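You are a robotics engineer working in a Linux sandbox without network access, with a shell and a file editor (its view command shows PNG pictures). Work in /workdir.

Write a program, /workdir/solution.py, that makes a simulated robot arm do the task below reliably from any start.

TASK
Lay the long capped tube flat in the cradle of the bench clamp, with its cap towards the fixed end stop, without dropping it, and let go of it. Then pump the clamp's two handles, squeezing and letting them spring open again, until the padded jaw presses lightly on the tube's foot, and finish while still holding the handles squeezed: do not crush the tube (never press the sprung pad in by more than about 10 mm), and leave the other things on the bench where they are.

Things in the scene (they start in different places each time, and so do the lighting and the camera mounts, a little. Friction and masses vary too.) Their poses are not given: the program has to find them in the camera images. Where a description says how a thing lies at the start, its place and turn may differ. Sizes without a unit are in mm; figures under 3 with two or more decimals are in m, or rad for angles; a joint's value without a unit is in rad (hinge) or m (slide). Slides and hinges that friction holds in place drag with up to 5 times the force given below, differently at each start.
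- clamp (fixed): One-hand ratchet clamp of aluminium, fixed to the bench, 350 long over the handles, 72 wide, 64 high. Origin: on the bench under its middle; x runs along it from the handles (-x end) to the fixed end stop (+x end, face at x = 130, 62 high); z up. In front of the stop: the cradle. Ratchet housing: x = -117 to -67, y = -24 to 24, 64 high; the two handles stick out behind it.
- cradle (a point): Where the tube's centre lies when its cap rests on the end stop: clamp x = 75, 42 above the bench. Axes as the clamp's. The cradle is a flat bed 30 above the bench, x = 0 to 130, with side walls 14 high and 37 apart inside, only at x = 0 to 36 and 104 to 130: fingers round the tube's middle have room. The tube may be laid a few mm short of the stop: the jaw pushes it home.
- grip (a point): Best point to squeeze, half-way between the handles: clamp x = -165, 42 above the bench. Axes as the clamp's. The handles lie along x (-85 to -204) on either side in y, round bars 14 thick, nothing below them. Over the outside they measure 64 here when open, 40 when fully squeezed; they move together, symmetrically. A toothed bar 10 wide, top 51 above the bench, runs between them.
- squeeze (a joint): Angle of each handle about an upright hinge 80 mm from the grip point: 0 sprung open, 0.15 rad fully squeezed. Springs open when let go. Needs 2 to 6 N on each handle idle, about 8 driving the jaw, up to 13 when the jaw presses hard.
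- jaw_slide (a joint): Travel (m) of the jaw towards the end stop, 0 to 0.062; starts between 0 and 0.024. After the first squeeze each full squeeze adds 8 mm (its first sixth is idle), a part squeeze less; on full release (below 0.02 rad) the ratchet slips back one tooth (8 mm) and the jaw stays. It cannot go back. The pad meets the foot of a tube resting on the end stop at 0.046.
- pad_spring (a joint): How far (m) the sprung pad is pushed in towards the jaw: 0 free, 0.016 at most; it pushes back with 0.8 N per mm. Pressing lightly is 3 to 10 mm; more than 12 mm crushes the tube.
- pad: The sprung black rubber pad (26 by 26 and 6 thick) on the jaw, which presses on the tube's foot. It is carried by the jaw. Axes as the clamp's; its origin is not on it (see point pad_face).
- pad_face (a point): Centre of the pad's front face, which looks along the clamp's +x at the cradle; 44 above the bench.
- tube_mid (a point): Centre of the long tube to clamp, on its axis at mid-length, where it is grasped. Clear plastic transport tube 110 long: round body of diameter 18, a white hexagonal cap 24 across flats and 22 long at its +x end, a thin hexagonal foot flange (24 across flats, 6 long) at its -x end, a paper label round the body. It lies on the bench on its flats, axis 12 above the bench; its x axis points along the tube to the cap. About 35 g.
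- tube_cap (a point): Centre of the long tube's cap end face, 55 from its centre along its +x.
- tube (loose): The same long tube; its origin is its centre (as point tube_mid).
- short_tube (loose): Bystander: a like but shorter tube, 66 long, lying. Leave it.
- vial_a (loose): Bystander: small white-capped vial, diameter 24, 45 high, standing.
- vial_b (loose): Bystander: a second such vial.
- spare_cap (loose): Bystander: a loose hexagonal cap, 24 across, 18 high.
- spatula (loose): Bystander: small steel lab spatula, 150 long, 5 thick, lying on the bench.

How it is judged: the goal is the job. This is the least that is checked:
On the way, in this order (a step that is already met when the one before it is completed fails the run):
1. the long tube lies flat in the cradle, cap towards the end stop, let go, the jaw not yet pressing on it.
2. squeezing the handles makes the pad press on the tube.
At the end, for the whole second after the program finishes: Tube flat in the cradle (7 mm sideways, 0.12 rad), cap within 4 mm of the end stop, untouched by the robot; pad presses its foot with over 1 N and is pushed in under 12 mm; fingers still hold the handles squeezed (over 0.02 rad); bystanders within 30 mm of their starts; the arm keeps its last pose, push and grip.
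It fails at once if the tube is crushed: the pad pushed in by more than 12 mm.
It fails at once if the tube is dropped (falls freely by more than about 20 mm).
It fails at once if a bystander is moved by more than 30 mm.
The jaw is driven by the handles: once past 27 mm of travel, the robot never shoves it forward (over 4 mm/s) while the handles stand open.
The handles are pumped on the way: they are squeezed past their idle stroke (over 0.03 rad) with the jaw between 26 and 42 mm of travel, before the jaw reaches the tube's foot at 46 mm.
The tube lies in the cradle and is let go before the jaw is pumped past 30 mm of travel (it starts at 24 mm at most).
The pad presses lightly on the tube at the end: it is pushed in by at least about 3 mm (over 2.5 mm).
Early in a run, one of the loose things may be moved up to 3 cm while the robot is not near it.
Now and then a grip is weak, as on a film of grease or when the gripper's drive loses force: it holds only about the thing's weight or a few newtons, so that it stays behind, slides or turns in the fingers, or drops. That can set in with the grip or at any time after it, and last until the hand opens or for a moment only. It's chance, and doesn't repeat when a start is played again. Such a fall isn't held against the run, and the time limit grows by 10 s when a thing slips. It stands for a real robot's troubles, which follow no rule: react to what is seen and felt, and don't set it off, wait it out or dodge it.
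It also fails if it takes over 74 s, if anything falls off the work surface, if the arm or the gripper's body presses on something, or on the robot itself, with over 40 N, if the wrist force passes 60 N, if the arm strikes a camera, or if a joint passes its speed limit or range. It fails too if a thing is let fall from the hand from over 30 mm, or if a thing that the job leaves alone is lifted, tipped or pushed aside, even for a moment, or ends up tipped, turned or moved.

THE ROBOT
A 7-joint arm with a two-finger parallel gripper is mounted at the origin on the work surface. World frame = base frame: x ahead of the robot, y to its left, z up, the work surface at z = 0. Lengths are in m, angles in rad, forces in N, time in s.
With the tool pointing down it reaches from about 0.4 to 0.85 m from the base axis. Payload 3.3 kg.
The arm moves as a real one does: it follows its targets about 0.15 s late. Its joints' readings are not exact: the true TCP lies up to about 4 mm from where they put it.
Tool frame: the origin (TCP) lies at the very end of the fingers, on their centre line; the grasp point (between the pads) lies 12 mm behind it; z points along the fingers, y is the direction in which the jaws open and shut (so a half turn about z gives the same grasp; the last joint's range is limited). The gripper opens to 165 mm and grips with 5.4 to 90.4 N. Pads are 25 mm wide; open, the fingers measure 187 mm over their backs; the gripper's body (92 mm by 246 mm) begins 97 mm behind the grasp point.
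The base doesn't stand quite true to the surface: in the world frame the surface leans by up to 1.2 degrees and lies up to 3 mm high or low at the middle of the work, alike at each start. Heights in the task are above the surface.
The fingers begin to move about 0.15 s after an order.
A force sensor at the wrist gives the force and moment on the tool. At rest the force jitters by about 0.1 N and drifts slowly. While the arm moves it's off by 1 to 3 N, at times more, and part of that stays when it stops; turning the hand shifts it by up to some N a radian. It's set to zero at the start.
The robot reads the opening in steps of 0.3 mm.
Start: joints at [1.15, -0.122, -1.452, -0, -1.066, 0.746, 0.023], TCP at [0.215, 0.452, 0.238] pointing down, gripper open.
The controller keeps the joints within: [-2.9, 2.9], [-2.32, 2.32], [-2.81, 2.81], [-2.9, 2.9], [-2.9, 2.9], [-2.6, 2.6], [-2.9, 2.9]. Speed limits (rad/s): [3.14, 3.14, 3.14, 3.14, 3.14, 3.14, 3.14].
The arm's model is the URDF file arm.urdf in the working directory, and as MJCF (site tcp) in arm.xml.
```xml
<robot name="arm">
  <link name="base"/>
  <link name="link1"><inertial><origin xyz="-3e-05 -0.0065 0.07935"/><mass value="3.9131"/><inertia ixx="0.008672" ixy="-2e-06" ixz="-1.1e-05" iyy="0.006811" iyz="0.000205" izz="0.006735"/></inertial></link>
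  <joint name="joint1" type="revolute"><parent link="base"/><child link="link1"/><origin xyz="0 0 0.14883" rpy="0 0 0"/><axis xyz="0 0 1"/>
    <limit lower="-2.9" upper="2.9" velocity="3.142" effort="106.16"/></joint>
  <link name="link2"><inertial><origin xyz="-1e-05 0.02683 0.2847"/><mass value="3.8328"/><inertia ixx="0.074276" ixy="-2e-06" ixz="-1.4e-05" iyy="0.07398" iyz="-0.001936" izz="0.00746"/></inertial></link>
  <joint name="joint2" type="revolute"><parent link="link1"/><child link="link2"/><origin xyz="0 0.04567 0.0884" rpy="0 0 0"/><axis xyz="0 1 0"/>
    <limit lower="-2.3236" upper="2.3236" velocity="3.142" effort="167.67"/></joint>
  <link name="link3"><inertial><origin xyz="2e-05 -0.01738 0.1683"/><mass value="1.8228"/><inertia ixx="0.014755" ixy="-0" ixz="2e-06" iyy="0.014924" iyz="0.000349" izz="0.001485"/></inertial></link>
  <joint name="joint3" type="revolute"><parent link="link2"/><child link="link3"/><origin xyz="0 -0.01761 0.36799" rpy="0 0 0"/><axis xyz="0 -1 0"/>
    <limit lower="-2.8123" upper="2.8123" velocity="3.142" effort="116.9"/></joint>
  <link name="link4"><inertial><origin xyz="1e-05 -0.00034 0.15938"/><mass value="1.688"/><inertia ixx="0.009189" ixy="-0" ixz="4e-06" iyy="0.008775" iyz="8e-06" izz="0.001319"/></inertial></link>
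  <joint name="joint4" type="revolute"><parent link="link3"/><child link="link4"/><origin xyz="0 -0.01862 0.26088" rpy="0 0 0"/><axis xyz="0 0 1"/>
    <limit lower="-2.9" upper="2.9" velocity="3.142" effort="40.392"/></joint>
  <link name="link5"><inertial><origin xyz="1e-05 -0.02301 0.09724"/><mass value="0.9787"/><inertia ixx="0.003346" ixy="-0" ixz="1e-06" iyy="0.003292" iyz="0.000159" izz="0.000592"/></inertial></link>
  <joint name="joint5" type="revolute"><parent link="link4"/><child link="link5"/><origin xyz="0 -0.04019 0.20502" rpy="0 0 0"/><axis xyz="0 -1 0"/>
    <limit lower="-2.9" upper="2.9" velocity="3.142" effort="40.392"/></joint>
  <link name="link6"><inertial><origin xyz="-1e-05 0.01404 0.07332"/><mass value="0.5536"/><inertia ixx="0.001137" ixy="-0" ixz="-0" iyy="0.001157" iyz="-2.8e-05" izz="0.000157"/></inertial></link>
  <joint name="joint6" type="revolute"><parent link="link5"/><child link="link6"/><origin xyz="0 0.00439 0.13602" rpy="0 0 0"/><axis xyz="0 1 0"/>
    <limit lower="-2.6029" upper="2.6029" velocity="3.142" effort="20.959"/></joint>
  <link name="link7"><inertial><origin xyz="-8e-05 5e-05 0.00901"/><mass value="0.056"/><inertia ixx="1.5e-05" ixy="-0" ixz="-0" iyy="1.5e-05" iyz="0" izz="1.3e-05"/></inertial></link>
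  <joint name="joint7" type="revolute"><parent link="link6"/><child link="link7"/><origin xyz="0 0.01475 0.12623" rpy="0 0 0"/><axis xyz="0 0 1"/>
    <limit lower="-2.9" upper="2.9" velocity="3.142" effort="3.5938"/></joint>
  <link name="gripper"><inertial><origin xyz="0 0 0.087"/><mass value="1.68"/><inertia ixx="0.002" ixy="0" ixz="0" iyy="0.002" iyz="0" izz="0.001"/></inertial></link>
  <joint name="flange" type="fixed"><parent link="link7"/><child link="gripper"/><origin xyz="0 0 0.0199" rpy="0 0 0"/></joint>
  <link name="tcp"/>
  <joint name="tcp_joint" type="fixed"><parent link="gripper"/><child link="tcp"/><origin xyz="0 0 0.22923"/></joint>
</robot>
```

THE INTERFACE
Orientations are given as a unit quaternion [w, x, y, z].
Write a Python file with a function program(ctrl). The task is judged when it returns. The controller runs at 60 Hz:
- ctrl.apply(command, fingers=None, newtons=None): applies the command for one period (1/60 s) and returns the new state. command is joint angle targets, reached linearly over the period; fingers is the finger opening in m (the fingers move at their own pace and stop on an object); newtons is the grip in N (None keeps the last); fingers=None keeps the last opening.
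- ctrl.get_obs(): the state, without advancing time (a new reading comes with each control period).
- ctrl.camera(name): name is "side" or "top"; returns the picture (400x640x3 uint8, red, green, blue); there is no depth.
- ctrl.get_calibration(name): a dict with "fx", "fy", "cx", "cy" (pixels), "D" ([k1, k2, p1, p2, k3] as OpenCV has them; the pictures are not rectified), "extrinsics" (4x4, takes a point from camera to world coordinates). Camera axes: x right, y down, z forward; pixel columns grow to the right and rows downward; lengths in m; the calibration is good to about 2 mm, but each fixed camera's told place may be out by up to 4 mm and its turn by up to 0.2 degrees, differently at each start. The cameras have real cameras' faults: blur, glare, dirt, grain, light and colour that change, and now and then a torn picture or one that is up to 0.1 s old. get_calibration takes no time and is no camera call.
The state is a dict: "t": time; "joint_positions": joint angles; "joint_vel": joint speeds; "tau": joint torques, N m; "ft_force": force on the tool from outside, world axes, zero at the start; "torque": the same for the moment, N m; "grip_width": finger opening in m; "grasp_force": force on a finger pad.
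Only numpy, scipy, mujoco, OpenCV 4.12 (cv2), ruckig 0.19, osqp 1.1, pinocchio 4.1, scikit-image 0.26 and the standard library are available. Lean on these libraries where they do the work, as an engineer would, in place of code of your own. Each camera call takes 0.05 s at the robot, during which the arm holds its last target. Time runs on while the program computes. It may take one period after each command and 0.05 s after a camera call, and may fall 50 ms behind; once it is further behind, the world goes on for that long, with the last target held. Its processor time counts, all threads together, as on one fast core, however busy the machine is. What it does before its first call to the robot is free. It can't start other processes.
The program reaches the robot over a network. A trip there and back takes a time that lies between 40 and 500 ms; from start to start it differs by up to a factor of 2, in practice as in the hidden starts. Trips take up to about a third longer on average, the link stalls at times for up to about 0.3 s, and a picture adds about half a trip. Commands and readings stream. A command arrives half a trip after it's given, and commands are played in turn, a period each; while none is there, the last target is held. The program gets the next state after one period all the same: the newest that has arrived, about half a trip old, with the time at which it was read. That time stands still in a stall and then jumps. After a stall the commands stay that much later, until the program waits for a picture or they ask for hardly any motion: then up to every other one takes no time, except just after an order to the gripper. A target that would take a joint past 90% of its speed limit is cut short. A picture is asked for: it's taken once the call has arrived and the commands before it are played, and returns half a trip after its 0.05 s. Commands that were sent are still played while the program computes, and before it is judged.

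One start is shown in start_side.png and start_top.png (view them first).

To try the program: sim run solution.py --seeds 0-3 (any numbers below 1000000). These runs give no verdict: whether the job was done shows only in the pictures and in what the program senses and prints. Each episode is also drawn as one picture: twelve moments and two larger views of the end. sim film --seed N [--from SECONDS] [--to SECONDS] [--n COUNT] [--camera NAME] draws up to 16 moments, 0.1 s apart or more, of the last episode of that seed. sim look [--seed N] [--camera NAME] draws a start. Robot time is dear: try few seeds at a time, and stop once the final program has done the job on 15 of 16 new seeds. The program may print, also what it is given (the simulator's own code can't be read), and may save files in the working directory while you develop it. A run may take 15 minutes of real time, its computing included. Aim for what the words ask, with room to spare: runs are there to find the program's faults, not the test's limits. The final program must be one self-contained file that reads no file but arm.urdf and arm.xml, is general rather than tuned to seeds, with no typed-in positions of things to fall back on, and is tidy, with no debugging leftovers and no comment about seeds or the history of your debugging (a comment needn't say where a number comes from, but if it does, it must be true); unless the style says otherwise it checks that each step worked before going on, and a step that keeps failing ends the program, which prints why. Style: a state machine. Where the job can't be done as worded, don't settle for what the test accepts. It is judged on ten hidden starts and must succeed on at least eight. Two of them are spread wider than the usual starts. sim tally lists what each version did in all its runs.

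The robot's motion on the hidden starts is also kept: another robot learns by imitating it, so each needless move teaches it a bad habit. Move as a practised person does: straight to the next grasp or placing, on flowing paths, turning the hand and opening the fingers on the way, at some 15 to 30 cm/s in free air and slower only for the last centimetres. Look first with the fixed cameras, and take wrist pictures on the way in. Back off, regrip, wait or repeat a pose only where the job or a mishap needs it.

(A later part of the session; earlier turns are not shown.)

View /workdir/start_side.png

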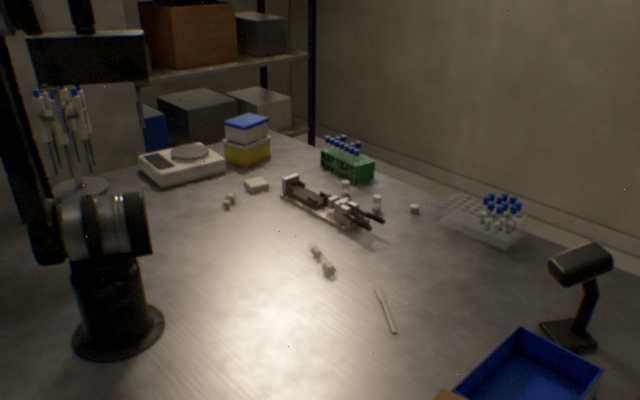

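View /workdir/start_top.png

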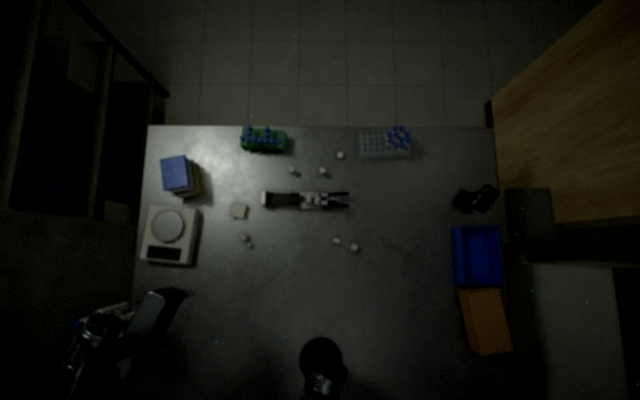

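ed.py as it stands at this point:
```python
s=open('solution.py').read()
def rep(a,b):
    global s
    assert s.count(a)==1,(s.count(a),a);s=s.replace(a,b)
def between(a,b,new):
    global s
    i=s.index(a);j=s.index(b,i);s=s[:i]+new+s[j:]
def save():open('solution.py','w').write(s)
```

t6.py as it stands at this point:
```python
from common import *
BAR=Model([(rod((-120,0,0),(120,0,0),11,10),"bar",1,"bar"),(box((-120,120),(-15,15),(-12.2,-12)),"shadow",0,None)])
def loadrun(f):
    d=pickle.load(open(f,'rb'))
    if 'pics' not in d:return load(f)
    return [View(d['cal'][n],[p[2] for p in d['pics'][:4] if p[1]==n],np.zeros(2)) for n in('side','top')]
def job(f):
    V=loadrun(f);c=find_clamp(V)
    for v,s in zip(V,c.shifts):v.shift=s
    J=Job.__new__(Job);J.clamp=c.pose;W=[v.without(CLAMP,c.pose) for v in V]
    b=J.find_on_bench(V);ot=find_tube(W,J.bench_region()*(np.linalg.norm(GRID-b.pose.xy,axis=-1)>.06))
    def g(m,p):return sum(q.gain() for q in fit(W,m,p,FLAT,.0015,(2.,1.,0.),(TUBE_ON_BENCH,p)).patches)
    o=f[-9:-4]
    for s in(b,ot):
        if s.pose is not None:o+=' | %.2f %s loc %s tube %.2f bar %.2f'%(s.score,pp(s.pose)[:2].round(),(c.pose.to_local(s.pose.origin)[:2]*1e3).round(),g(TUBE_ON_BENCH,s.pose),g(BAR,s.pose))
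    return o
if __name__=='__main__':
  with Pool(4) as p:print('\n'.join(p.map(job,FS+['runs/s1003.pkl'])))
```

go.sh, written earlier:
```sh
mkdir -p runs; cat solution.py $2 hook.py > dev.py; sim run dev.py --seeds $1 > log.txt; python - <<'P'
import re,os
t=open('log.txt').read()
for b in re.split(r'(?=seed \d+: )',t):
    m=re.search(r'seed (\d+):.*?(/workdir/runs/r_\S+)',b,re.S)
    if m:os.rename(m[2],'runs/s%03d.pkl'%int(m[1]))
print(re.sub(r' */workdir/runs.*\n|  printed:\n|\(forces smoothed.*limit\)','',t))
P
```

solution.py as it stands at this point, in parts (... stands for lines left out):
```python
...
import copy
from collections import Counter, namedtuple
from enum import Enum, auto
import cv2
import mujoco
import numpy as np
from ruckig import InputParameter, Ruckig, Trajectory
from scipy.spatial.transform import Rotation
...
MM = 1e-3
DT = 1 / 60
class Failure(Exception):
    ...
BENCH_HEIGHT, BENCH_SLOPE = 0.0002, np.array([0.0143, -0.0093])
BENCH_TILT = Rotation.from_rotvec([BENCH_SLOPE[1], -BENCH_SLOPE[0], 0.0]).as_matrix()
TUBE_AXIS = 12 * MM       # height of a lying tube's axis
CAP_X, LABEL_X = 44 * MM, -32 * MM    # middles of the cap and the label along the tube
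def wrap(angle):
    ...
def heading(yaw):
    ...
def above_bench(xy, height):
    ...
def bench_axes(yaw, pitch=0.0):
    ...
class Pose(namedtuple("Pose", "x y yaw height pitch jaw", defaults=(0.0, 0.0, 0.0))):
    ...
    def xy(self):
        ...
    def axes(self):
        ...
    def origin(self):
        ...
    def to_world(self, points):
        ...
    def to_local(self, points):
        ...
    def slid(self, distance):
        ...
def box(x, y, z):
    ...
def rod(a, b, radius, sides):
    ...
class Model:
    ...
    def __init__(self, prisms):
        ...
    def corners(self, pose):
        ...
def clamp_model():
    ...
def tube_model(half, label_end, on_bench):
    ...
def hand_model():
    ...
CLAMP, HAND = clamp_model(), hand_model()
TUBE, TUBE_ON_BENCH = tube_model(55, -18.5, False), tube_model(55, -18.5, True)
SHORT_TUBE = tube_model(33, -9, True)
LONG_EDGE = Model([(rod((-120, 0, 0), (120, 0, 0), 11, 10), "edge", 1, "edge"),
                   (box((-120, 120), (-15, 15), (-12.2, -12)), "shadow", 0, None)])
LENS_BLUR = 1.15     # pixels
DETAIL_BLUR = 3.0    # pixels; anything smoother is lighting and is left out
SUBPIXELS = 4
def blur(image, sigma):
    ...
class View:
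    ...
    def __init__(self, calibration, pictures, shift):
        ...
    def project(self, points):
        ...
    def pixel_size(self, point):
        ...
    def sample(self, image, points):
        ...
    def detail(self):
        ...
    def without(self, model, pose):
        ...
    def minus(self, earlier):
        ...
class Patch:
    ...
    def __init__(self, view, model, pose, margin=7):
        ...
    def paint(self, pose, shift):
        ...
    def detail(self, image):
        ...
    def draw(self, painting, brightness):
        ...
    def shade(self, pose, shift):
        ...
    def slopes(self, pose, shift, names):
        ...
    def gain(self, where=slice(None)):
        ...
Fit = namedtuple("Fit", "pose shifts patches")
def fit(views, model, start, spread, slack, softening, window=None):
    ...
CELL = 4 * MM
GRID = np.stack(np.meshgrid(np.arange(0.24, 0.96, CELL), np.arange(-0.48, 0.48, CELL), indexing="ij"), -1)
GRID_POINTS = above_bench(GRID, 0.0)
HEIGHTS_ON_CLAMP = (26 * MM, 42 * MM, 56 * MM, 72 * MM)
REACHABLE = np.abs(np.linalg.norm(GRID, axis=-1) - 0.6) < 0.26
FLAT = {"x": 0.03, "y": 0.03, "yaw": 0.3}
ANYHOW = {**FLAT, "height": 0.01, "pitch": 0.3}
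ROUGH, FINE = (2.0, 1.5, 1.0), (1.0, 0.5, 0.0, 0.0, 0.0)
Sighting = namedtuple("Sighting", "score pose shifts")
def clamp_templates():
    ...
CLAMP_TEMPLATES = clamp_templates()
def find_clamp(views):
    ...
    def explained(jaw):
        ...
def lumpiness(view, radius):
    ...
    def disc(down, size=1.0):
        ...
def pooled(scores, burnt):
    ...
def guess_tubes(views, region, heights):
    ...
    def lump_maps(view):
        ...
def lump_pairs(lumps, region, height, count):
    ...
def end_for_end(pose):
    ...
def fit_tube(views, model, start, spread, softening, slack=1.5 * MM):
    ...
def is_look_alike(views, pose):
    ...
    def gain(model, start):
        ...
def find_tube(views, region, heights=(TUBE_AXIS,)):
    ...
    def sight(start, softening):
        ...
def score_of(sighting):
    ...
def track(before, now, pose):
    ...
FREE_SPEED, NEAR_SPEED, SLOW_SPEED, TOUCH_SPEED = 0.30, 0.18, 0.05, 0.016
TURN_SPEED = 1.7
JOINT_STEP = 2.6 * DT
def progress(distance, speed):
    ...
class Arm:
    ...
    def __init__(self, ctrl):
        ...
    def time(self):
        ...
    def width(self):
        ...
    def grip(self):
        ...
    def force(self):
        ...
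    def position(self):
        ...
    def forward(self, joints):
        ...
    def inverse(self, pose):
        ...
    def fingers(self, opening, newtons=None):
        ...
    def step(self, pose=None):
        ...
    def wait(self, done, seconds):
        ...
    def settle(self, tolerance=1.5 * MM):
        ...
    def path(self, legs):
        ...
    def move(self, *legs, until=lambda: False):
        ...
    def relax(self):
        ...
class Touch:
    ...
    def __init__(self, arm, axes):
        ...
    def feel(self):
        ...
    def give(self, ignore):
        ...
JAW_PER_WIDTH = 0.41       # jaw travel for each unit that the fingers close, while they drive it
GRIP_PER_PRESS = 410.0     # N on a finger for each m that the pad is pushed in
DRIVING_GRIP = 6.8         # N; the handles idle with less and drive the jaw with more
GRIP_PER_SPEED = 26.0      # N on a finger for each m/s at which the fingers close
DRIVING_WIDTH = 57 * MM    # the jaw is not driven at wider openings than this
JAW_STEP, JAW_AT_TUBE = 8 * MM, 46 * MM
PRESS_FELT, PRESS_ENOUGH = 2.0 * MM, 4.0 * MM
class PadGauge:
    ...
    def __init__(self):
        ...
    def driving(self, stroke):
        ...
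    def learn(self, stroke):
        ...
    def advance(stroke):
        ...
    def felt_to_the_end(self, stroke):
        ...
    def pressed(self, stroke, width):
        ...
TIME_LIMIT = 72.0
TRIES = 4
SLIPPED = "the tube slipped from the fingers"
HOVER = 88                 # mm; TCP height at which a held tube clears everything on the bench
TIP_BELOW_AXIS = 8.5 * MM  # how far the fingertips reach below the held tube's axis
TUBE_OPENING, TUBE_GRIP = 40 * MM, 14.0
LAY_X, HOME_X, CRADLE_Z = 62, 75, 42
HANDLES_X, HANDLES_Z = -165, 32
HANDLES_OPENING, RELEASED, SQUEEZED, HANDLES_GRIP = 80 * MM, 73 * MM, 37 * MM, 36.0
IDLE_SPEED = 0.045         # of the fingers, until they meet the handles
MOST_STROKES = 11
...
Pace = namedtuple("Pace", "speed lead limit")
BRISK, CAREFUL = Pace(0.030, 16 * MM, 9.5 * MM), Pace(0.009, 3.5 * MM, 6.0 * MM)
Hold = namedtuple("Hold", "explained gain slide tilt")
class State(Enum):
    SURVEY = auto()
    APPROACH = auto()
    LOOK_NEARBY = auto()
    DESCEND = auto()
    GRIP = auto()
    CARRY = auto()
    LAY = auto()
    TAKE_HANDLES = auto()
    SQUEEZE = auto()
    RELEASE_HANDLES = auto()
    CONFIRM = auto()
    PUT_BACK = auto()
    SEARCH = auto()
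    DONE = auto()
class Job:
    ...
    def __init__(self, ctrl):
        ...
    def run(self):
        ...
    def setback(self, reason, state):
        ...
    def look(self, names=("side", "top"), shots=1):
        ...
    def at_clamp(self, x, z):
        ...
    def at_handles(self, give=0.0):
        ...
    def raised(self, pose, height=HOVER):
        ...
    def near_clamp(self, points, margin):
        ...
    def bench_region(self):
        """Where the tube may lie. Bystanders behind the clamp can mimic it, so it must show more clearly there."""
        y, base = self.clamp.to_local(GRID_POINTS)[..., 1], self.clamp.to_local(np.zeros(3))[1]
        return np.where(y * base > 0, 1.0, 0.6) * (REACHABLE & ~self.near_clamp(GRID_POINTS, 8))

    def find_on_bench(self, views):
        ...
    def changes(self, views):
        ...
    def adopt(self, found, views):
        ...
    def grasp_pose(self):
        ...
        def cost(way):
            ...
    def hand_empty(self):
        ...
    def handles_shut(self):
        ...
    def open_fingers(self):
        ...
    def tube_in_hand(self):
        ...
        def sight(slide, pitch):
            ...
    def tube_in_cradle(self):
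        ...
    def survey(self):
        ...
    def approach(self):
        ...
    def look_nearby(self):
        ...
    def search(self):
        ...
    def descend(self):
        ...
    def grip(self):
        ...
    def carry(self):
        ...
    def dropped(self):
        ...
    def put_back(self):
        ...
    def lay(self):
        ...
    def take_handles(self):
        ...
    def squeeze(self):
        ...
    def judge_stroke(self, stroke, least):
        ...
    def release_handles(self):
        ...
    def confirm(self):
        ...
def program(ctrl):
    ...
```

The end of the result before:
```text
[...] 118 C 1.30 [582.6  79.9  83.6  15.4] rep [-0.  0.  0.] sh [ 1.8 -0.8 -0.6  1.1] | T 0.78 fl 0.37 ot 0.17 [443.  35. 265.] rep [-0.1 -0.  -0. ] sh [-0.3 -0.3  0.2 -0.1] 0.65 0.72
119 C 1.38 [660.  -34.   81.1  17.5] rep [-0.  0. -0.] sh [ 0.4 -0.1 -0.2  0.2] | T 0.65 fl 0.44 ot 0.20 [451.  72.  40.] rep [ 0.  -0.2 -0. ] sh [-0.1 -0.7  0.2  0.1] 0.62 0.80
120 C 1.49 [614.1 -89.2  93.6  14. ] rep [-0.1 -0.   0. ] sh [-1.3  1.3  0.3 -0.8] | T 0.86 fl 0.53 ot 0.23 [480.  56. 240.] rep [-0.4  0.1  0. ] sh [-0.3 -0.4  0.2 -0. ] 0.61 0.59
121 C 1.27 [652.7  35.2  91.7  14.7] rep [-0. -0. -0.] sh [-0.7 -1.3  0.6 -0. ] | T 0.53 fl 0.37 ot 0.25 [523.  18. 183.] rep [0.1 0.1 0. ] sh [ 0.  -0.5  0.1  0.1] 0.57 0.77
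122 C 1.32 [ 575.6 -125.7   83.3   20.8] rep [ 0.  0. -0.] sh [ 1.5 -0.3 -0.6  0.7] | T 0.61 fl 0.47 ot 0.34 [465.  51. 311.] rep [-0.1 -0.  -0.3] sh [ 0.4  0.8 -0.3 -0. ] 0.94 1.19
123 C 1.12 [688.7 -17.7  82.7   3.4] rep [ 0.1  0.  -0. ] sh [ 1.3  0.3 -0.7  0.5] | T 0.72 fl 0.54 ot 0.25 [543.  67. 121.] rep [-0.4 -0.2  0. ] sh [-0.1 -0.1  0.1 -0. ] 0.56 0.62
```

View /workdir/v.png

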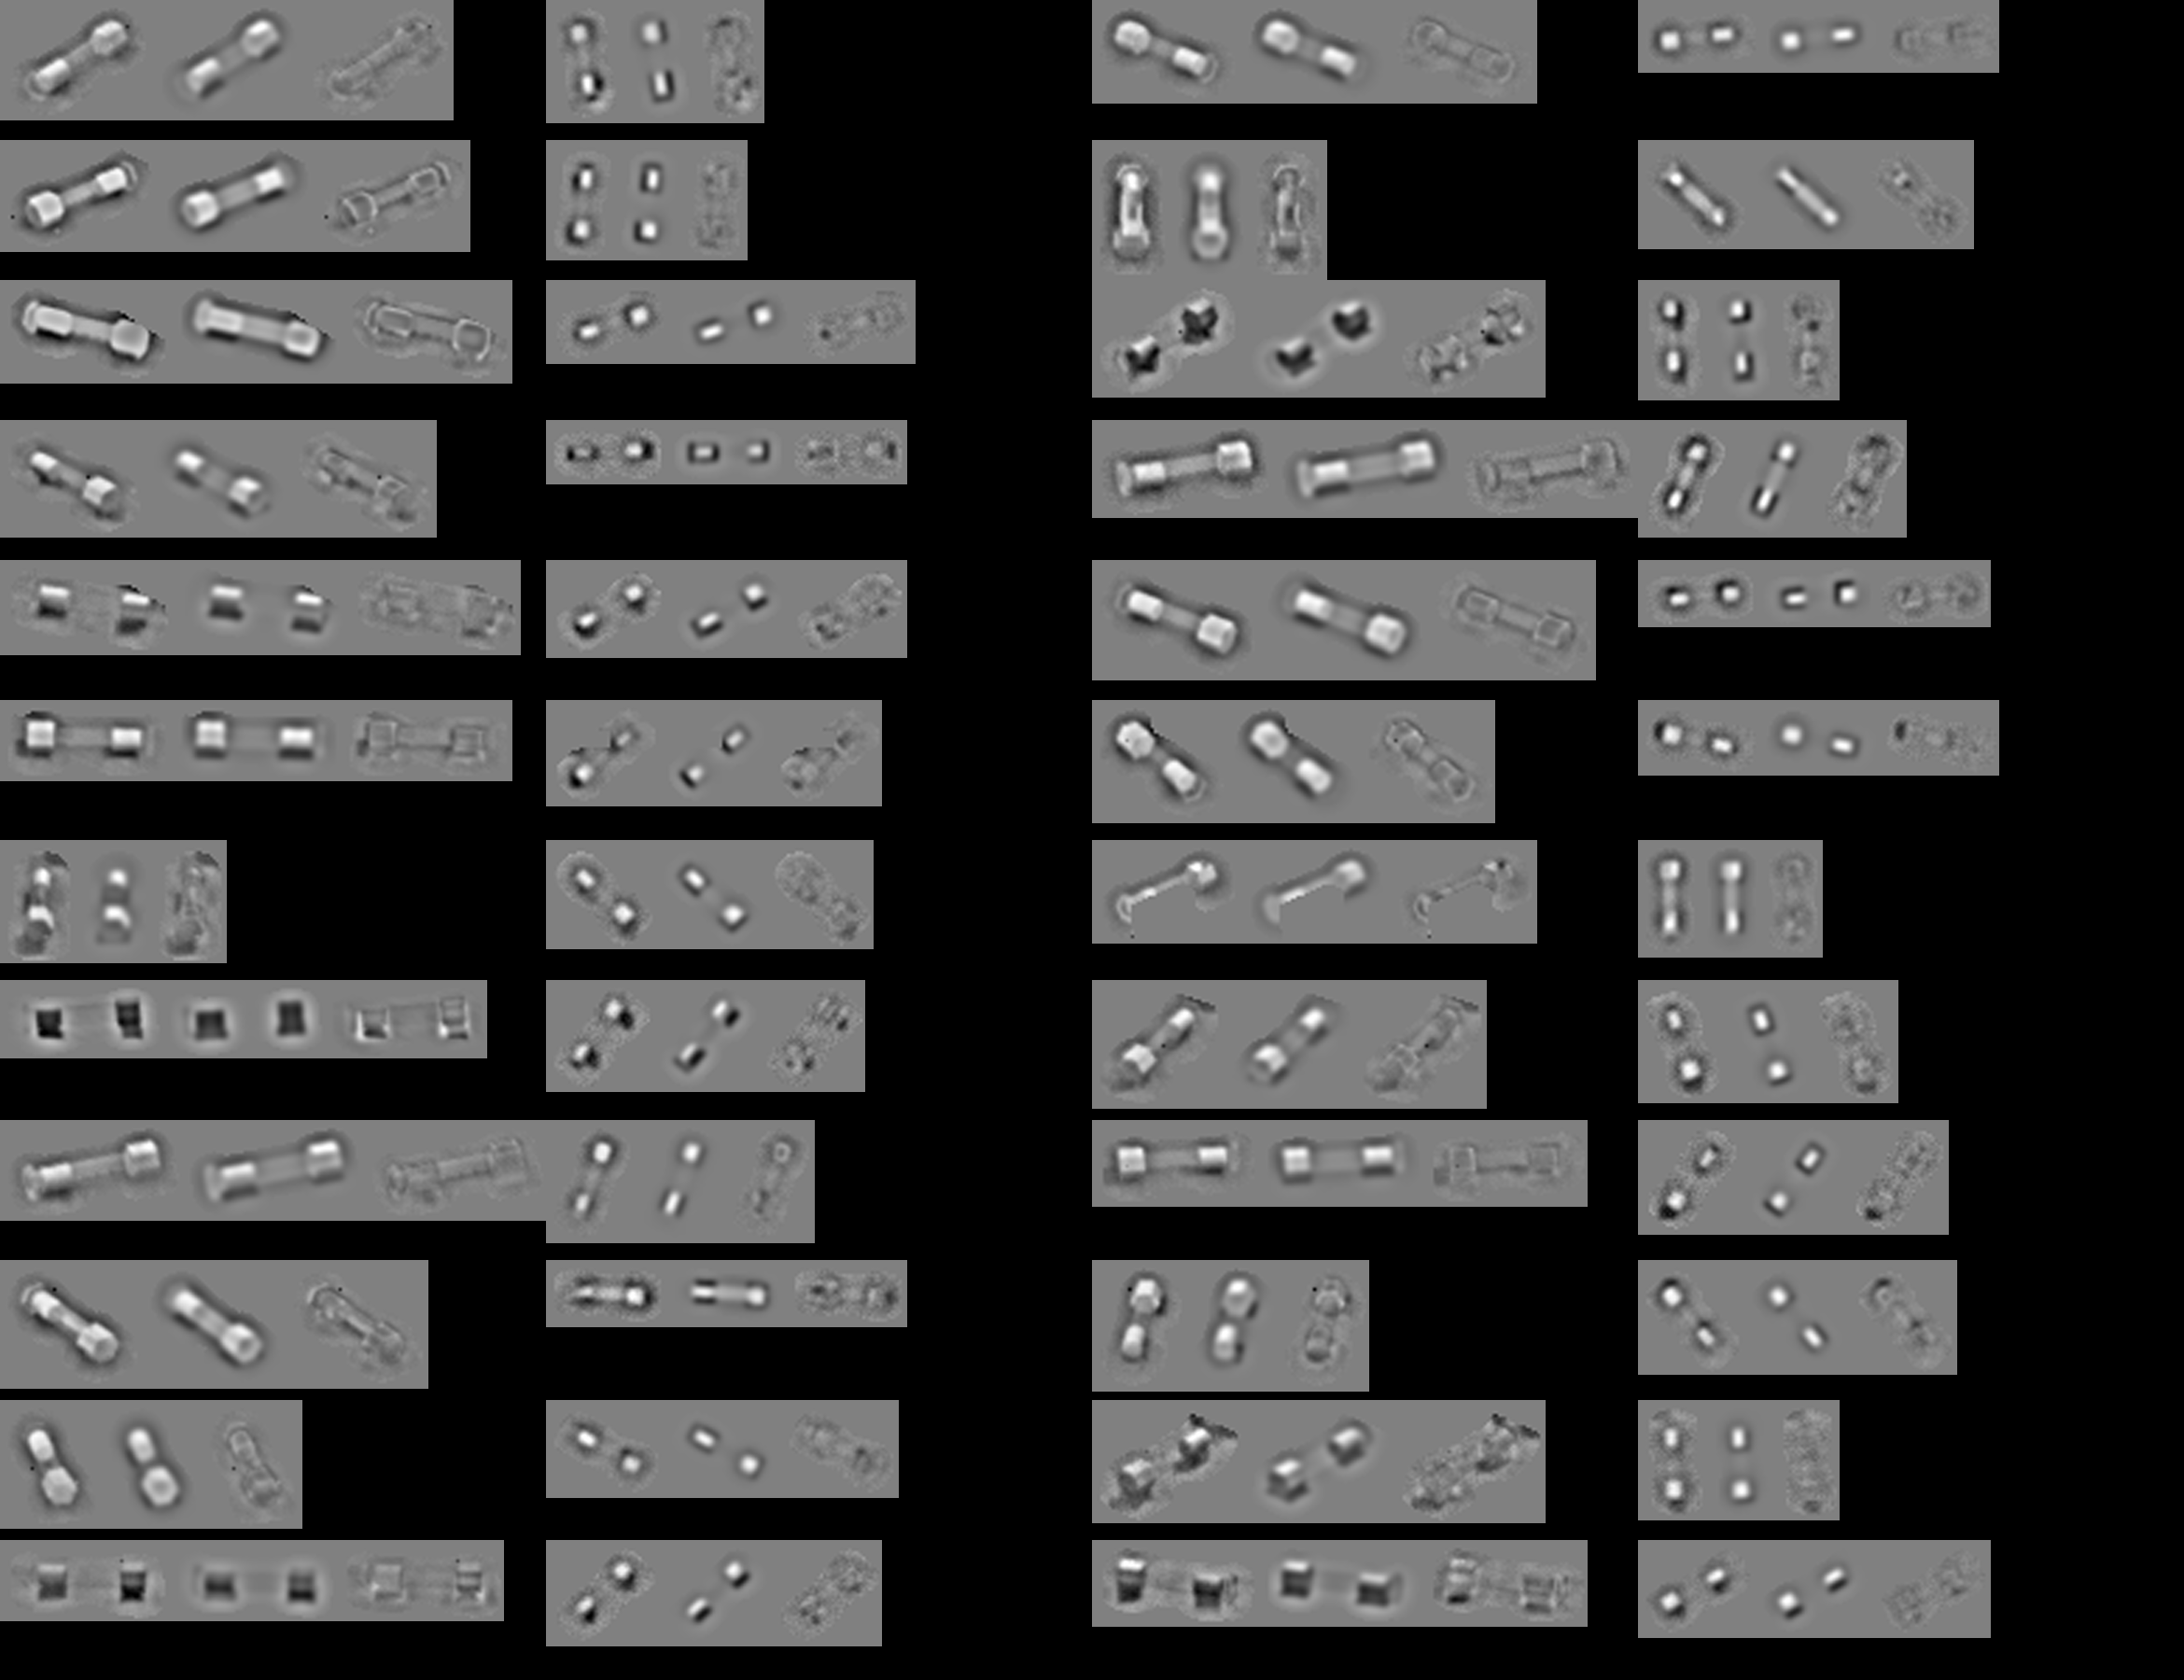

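```bash
cd /workdir && python - <<'P'
from ed import *
rep('''        return np.where(y * base > 0, 1.0, 0.6) * (REACHABLE & ~self.near_clamp(GRID_POINTS, 8))
''','''        weight = np.interp(y * np.sign(base), (-90 * MM, 0.0), (0.6, 1.0))
        return weight * (REACHABLE & ~self.near_clamp(GRID_POINTS, 8))
''')
save()
P
python t6.py | awk '{print $1,$3,$4,$5}' | tr '\n' ';'; echo; bash go.sh 113; bash go.sh 1003
```

```text
a/s00 0.92 [552. 160.];a/s01 0.90 [522. 121.];a/s02 0.70 [476. 65.];a/s03 0.83 [493. -39.];a/s04 1.05 [499. 18.];a/s05 0.93 [426. 90.];a/s06 0.56 [544. 37.];a/s07 0.78 [ 508.;a/s08 0.92 [491. 107.];a/s09 0.64 [487. 170.];a/s10 0.80 [464. 154.];/s100 0.79 [449. 98.];/s101 1.16 [554. 156.];/s102 1.01 [542. 76.];/s103 0.80 [468. -48.];/s104 0.89 [535. -11.];/s105 0.70 [472. 43.];/s106 0.54 [478. 71.];/s107 0.72 [462. -59.];/s108 0.66 [531. -4.];/s109 0.98 [542. -81.];a/s11 0.89 [ 419.;/s110 0.73 [542. -97.];/s111 0.96 [512. -9.];/s112 0.62 [533. 65.];/s113 0.62 [576. 151.];/s114 0.70 [510. 130.];/s115 0.63 [490. 97.];/s116 0.82 [435. -58.];/s117 0.73 [543. 25.];/s118 0.78 [443. 35.];/s119 0.65 [451. 72.];a/s12 0.95 [530. 129.];/s120 0.86 [480. 56.];/s121 0.53 [523. 18.];/s122 0.61 [465. 51.];/s123 0.72 [543. 67.];a/s13 0.60 [495. 46.];a/s14 1.00 [517. 127.];a/s15 0.81 [540. 143.];a/s16 1.13 [519. 213.];a/s17 0.88 [472. 34.];a/s18 0.72 [494. 115.];a/s19 1.08 [535. 175.];a/s20 0.95 [ 437.;a/s21 0.81 [490. -35.];a/s22 0.52 [469. 137.];a/s23 0.86 [450. 35.];s1003 0.50 [499. 39.];
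seed 113: ran (23.63 s, 1.63 s of it while the program computed)
  peaks : {'wrist_N': 9.37, 'joint_speed': 0.64}
    done: after 5 strokes the pad is pushed in by 6.3 mm
    survey@0.0 approa@0.0 look_n@4.4 descen@4.4 grip@5.9 carry@6.3 [[ 0.004 -0.002]] lay@8.6 take_h@10.8 [True] squeez@13.5 (0.0|-26.6) releas@14.8 squeez@15.3 (0.0|-18.7) releas@16.6 squeez@17.0 (0.0|-10.7) releas@18.3 squeez@18.8 (0.0|-2.7) releas@20.1 squeez@20.5 (6.3|5.3) confir@21.8 [True]
seed 113 drawn, picture: /workdir/pics/film_86_113.png
1 run

seed 1003: ran (24.32 s, 1.46 s of it while the program computed)
  peaks : {'wrist_N': 8.84, 'joint_speed': 0.22}
    4.2 s: the tube has moved
    done: after 5 strokes the pad is pushed in by 6.2 mm
    survey@0.0 approa@0.0 look_n@4.2 descen@4.2 grip@5.9 carry@6.3 [[ 0.002 -0.029]] lay@8.2 take_h@10.5 [True] squeez@13.1 (0.0|-24.6) releas@14.4 squeez@14.8 (0.0|-16.7) releas@16.2 squeez@16.7 (0.0|-8.7) releas@18.1 squeez@18.8 (0.0|-0.8) releas@20.3 squeez@20.9 (6.2|7.2) confir@22.4 [True]
seed 1003 drawn, picture: /workdir/pics/film_87_1003.png
1 run
```

```bash
cd /workdir && sim run solution.py --seeds 2000-2007 | tee f1.txt
```

```text
seed 2000: ran (25.96 s, 1.16 s of it while the program computed)
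  peaks (forces smoothed over 0.04 s; joint_speed as a share of its limit): {'wrist_N': 11.68, 'joint_speed': 0.5}
  printed:
    done: after 5 strokes the pad is pushed in by 6.4 mm
seed 2001: ran (23.2 s, 1.43 s of it while the program computed)
  peaks (forces smoothed over 0.04 s; joint_speed as a share of its limit): {'wrist_N': 10.57, 'joint_speed': 0.63}
  printed:
    done: after 5 strokes the pad is pushed in by 5.6 mm
seed 2002: ran (25.99 s, 1.58 s of it while the program computed)
  peaks (forces smoothed over 0.04 s; joint_speed as a share of its limit): {'wrist_N': 11.15, 'joint_speed': 0.65}
  printed:
    done: after 5 strokes the pad is pushed in by 6.3 mm
seed 2003: ran (20.86 s, 1.18 s of it while the program computed)
  peaks (forces smoothed over 0.04 s; joint_speed as a share of its limit): {'wrist_N': 7.33, 'joint_speed': 0.44}
  printed:
    done: after 4 strokes the pad is pushed in by 7.0 mm
seed 2004: ran (24.18 s, 0.69 s of it while the program computed)
  peaks (forces smoothed over 0.04 s; joint_speed as a share of its limit): {'wrist_N': 9.75, 'joint_speed': 0.47}
  printed:
    3.8 s: the tube has moved
    done: after 5 strokes the pad is pushed in by 5.7 mm
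seed 2005: ran (30.72 s, 1.19 s of it while the program computed)
  peaks (forces smoothed over 0.04 s; joint_speed as a share of its limit): {'wrist_N': 9.49, 'joint_speed': 0.55}
  printed:
    3.8 s: the tube has moved
    done: after 7 strokes the pad is pushed in by 5.5 mm
seed 2006: ran (29.3 s, 1.66 s of it while the program computed)
  peaks (forces smoothed over 0.04 s; joint_speed as a share of its limit): {'wrist_N': 20.86, 'joint_speed': 0.6}
  printed:
    4.6 s: the tube has moved
    done: after 6 strokes the pad is pushed in by 6.3 mm
seed 2007: ran (28.6 s, 1.25 s of it while the program computed)
  peaks (forces smoothed over 0.04 s; joint_speed as a share of its limit): {'wrist_N': 16.06, 'joint_speed': 0.54}
  printed:
    4.2 s: the tube has moved
    done: after 6 strokes the pad is pushed in by 5.0 mm
seed 2000 drawn, picture: /workdir/pics/film_95_2000.png
seed 2001 drawn, picture: /workdir/pics/film_95_2001.png
seed 2002 drawn, picture: /workdir/pics/film_95_2002.png
seed 2003 drawn, picture: /workdir/pics/film_95_2003.png
seed 2004 drawn, picture: /workdir/pics/film_95_2004.png
seed 2005 drawn, picture: /workdir/pics/film_95_2005.png
seed 2006 drawn, picture: /workdir/pics/film_95_2006.png
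seed 2007 drawn, picture: /workdir/pics/film_95_2007.png
8 run
```

```bash
cd /workdir && sim run solution.py --seeds 2008-2015 | sed 's/(forces smoothed.*limit)//' | tee f2.txt; sim tally | tail -2
```

View /workdir/pics/film_95_2006.png

```text
seed 2008: ran (26.67 s, 1.12 s of it while the program computed)
  peaks : {'wrist_N': 8.17, 'joint_speed': 0.6}
  printed:
    done: after 6 strokes the pad is pushed in by 5.9 mm
seed 2009: ran (27.56 s, 1.48 s of it while the program computed)
  peaks : {'wrist_N': 9.36, 'joint_speed': 0.35}
  printed:
    done: after 6 strokes the pad is pushed in by 5.8 mm
seed 2010: ran (22.68 s, 1.1 s of it while the program computed)
  peaks : {'wrist_N': 11.63, 'joint_speed': 0.59}
  printed:
    done: after 4 strokes the pad is pushed in by 5.8 mm
seed 2011: ran (22.97 s, 1.12 s of it while the program computed)
  peaks : {'wrist_N': 9.43, 'joint_speed': 0.41}
  printed:
    3.6 s: the tube has moved
    done: after 5 strokes the pad is pushed in by 5.7 mm
seed 2012: ran (22.65 s, 1.52 s of it while the program computed)
  peaks : {'wrist_N': 9.84, 'joint_speed': 0.55}
  printed:
    done: after 4 strokes the pad is pushed in by 6.0 mm
seed 2013: ran (23.67 s, 1.13 s of it while the program computed)
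  peaks : {'wrist_N': 10.53, 'joint_speed': 0.4}
  printed:
    4.4 s: the tube has moved
    done: after 4 strokes the pad is pushed in by 5.8 mm
seed 2014: ran (22.9 s, 1.27 s of it while the program computed)
  peaks : {'wrist_N': 8.97, 'joint_speed': 0.57}
  printed:
    4.2 s: the tube has moved
    done: after 4 strokes the pad is pushed in by 6.6 mm
seed 2015: ran (26.79 s, 1.1 s of it while the program computed)
  peaks : {'wrist_N': 9.71, 'joint_speed': 0.47}
  printed:
    4.2 s: the tube has moved
    done: after 6 strokes the pad is pushed in by 6.7 mm
seed 2008 drawn, picture: /workdir/pics/film_103_2008.png
seed 2009 drawn, picture: /workdir/pics/film_103_2009.png
seed 2010 drawn, picture: /workdir/pics/film_103_2010.png
seed 2011 drawn, picture: /workdir/pics/film_103_2011.png
seed 2012 drawn, picture: /workdir/pics/film_103_2012.png
seed 2013 drawn, picture: /workdir/pics/film_103_2013.png
seed 2014 drawn, picture: /workdir/pics/film_103_2014.png
seed 2015 drawn, picture: /workdir/pics/film_103_2015.png
8 run
version 17, dev.py: 2 runs, on seeds 113,1003; peak wrist force 9 N, highest fall 0 mm, largest shift of a thing to be left alone 0 mm
version 18, solution.py as it stands: 16 runs, on seeds 2000-2015; peak wrist force 21 N, highest fall 0 mm, largest shift of a thing to be left alone 0 mm
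```

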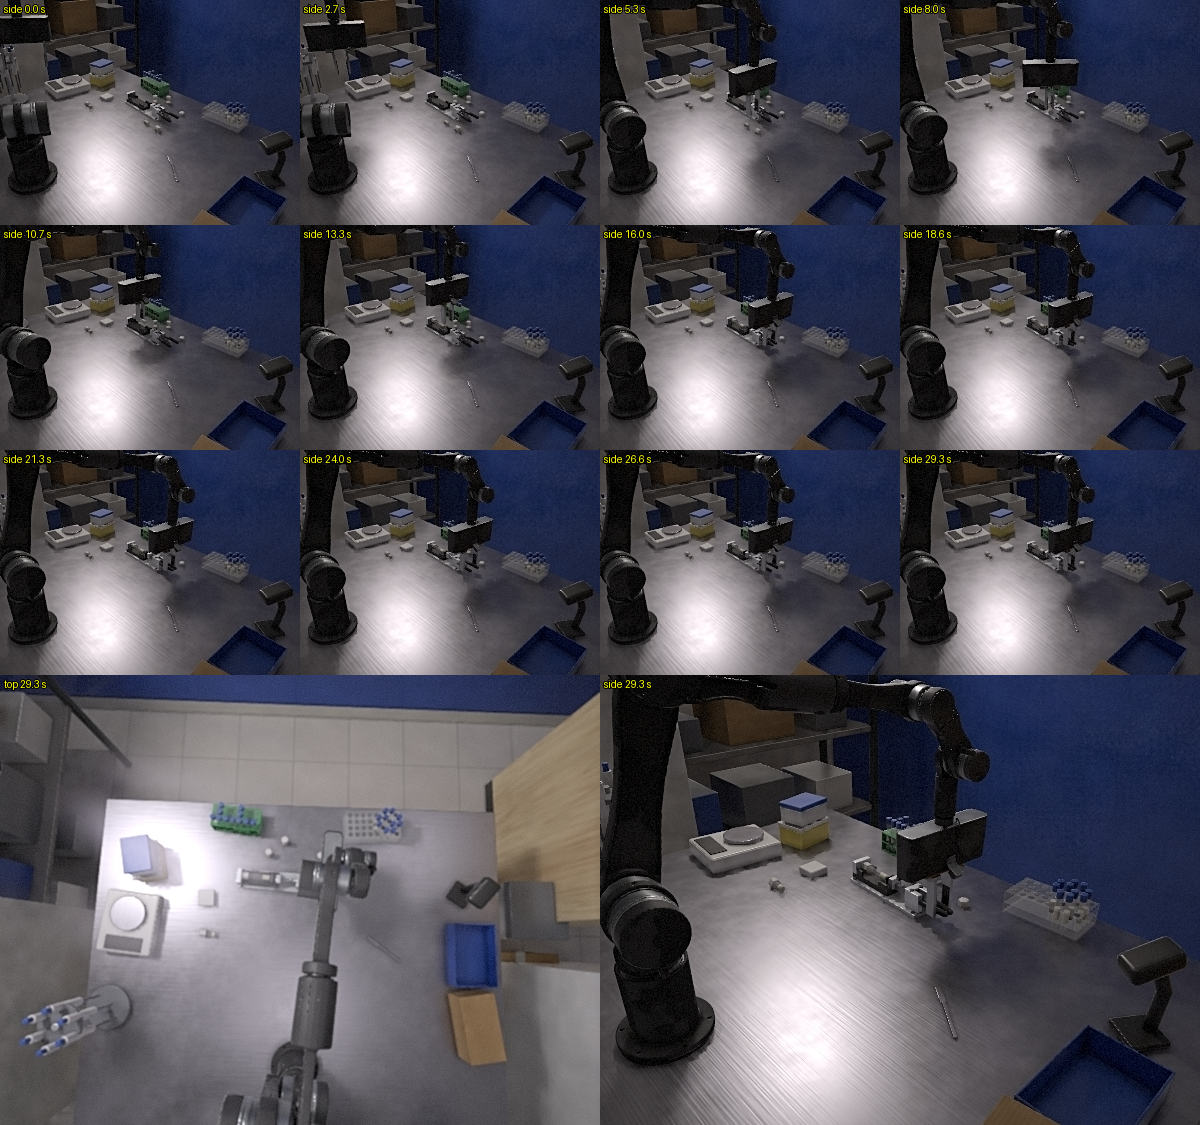

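```bash
cd /workdir && python - <<'P'
import cv2,glob,numpy as np
T=[]
for s in range(2000,2016):
    im=cv2.imread(glob.glob('pics/film_*_%d.png'%s)[0])
    c=im[820:960,800:1030].astype(np.float32);c=(255*(c/np.percentile(c,99.5)).clip(0,1)**.65).astype(np.uint8)
    c=cv2.resize(c,None,fx=2.2,fy=2.2,interpolation=cv2.INTER_CUBIC);cv2.putText(c,str(s),(4,20),0,.7,(0,255,255),2);T.append(c)
cv2.imwrite('v.png',np.vstack([np.hstack(T[i:i+4]) for i in range(0,16,4)]))
P
awk 'length>120' solution.py | wc -l; grep -n -i "seed\|debug\|open(" solution.py; python -m pyflakes solution.py 2>&1 | head
```

View /workdir/v.png

```text
0
```

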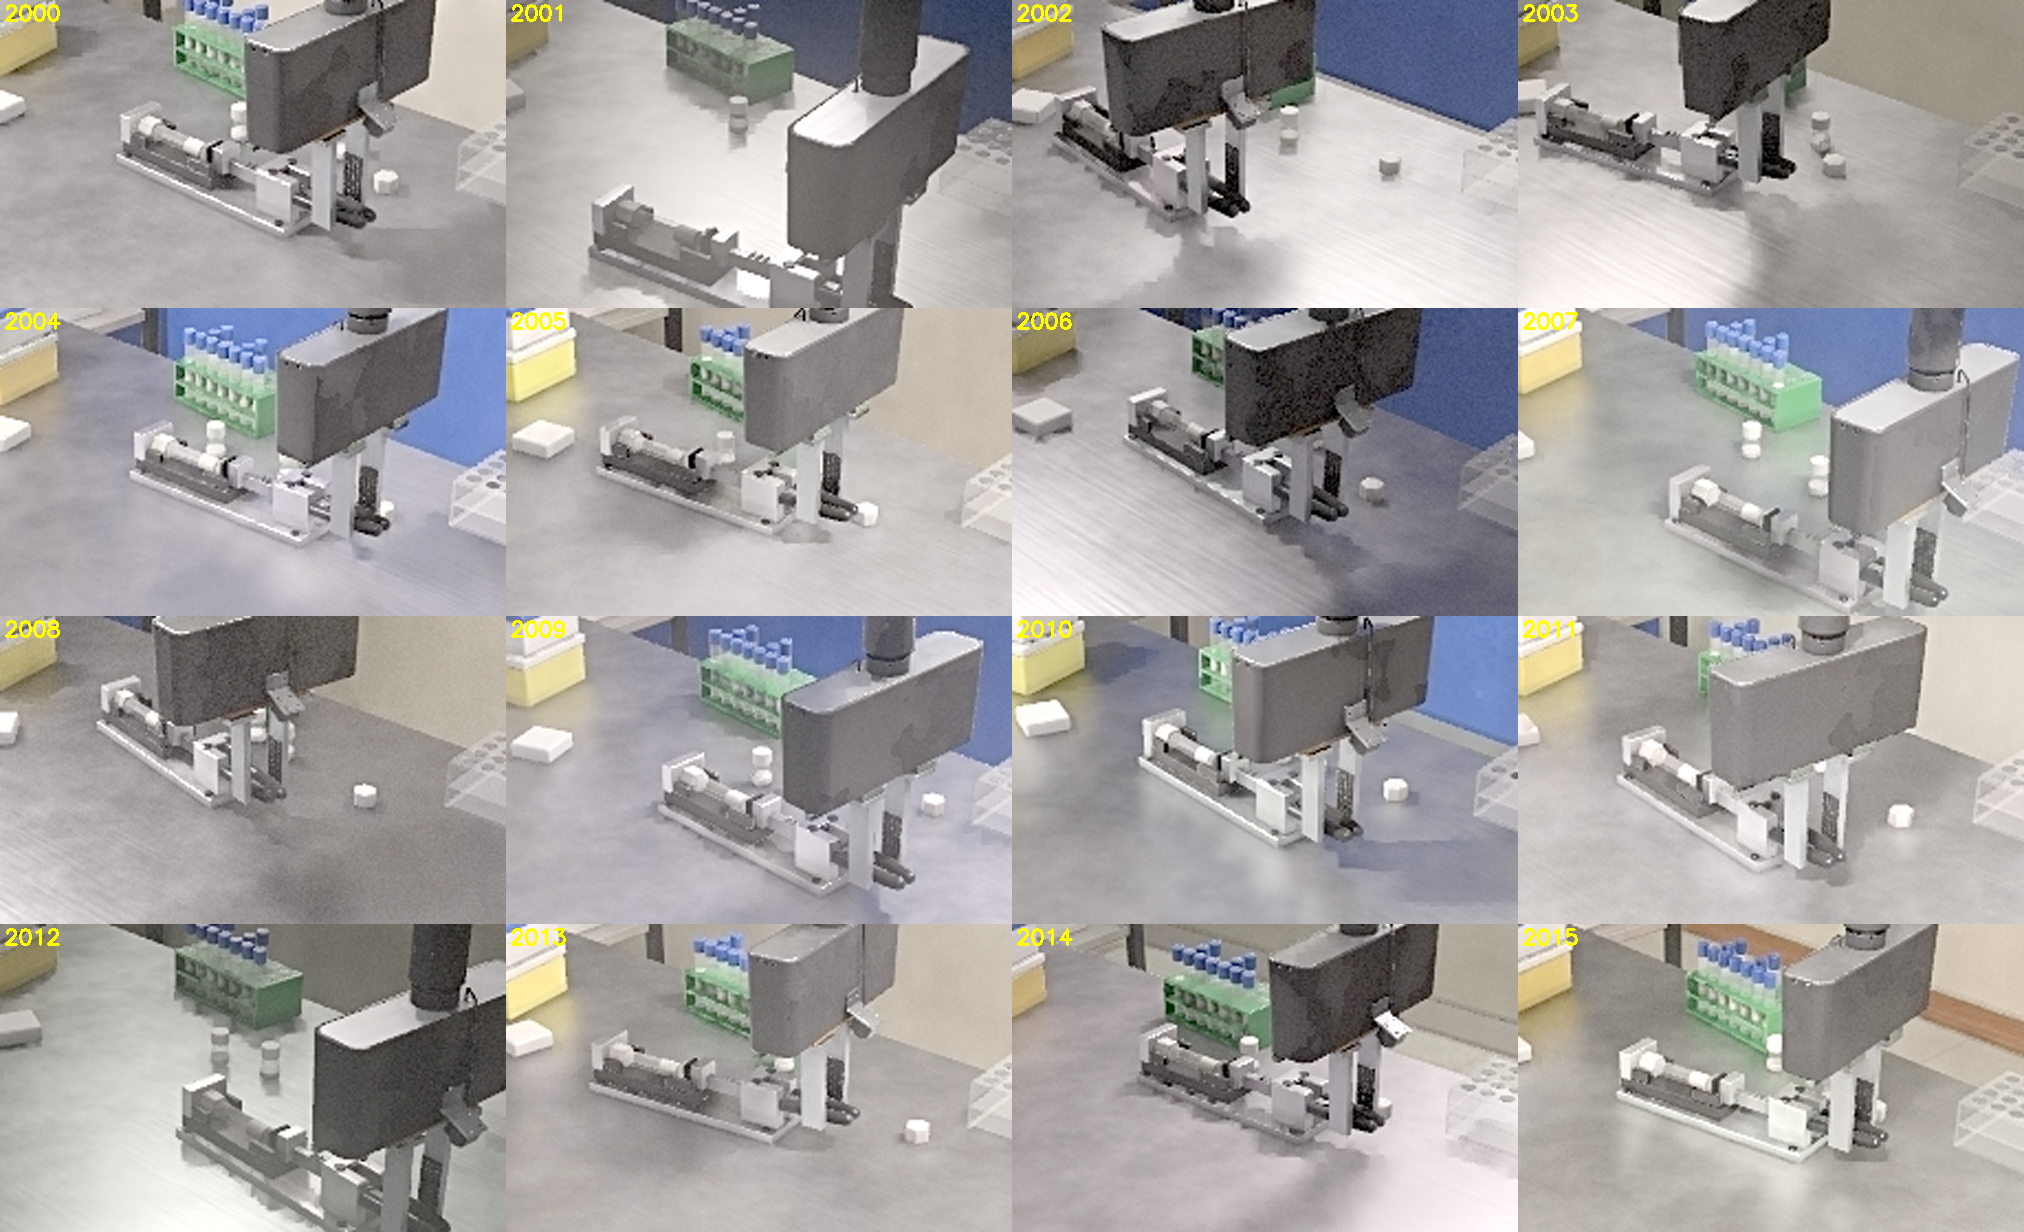

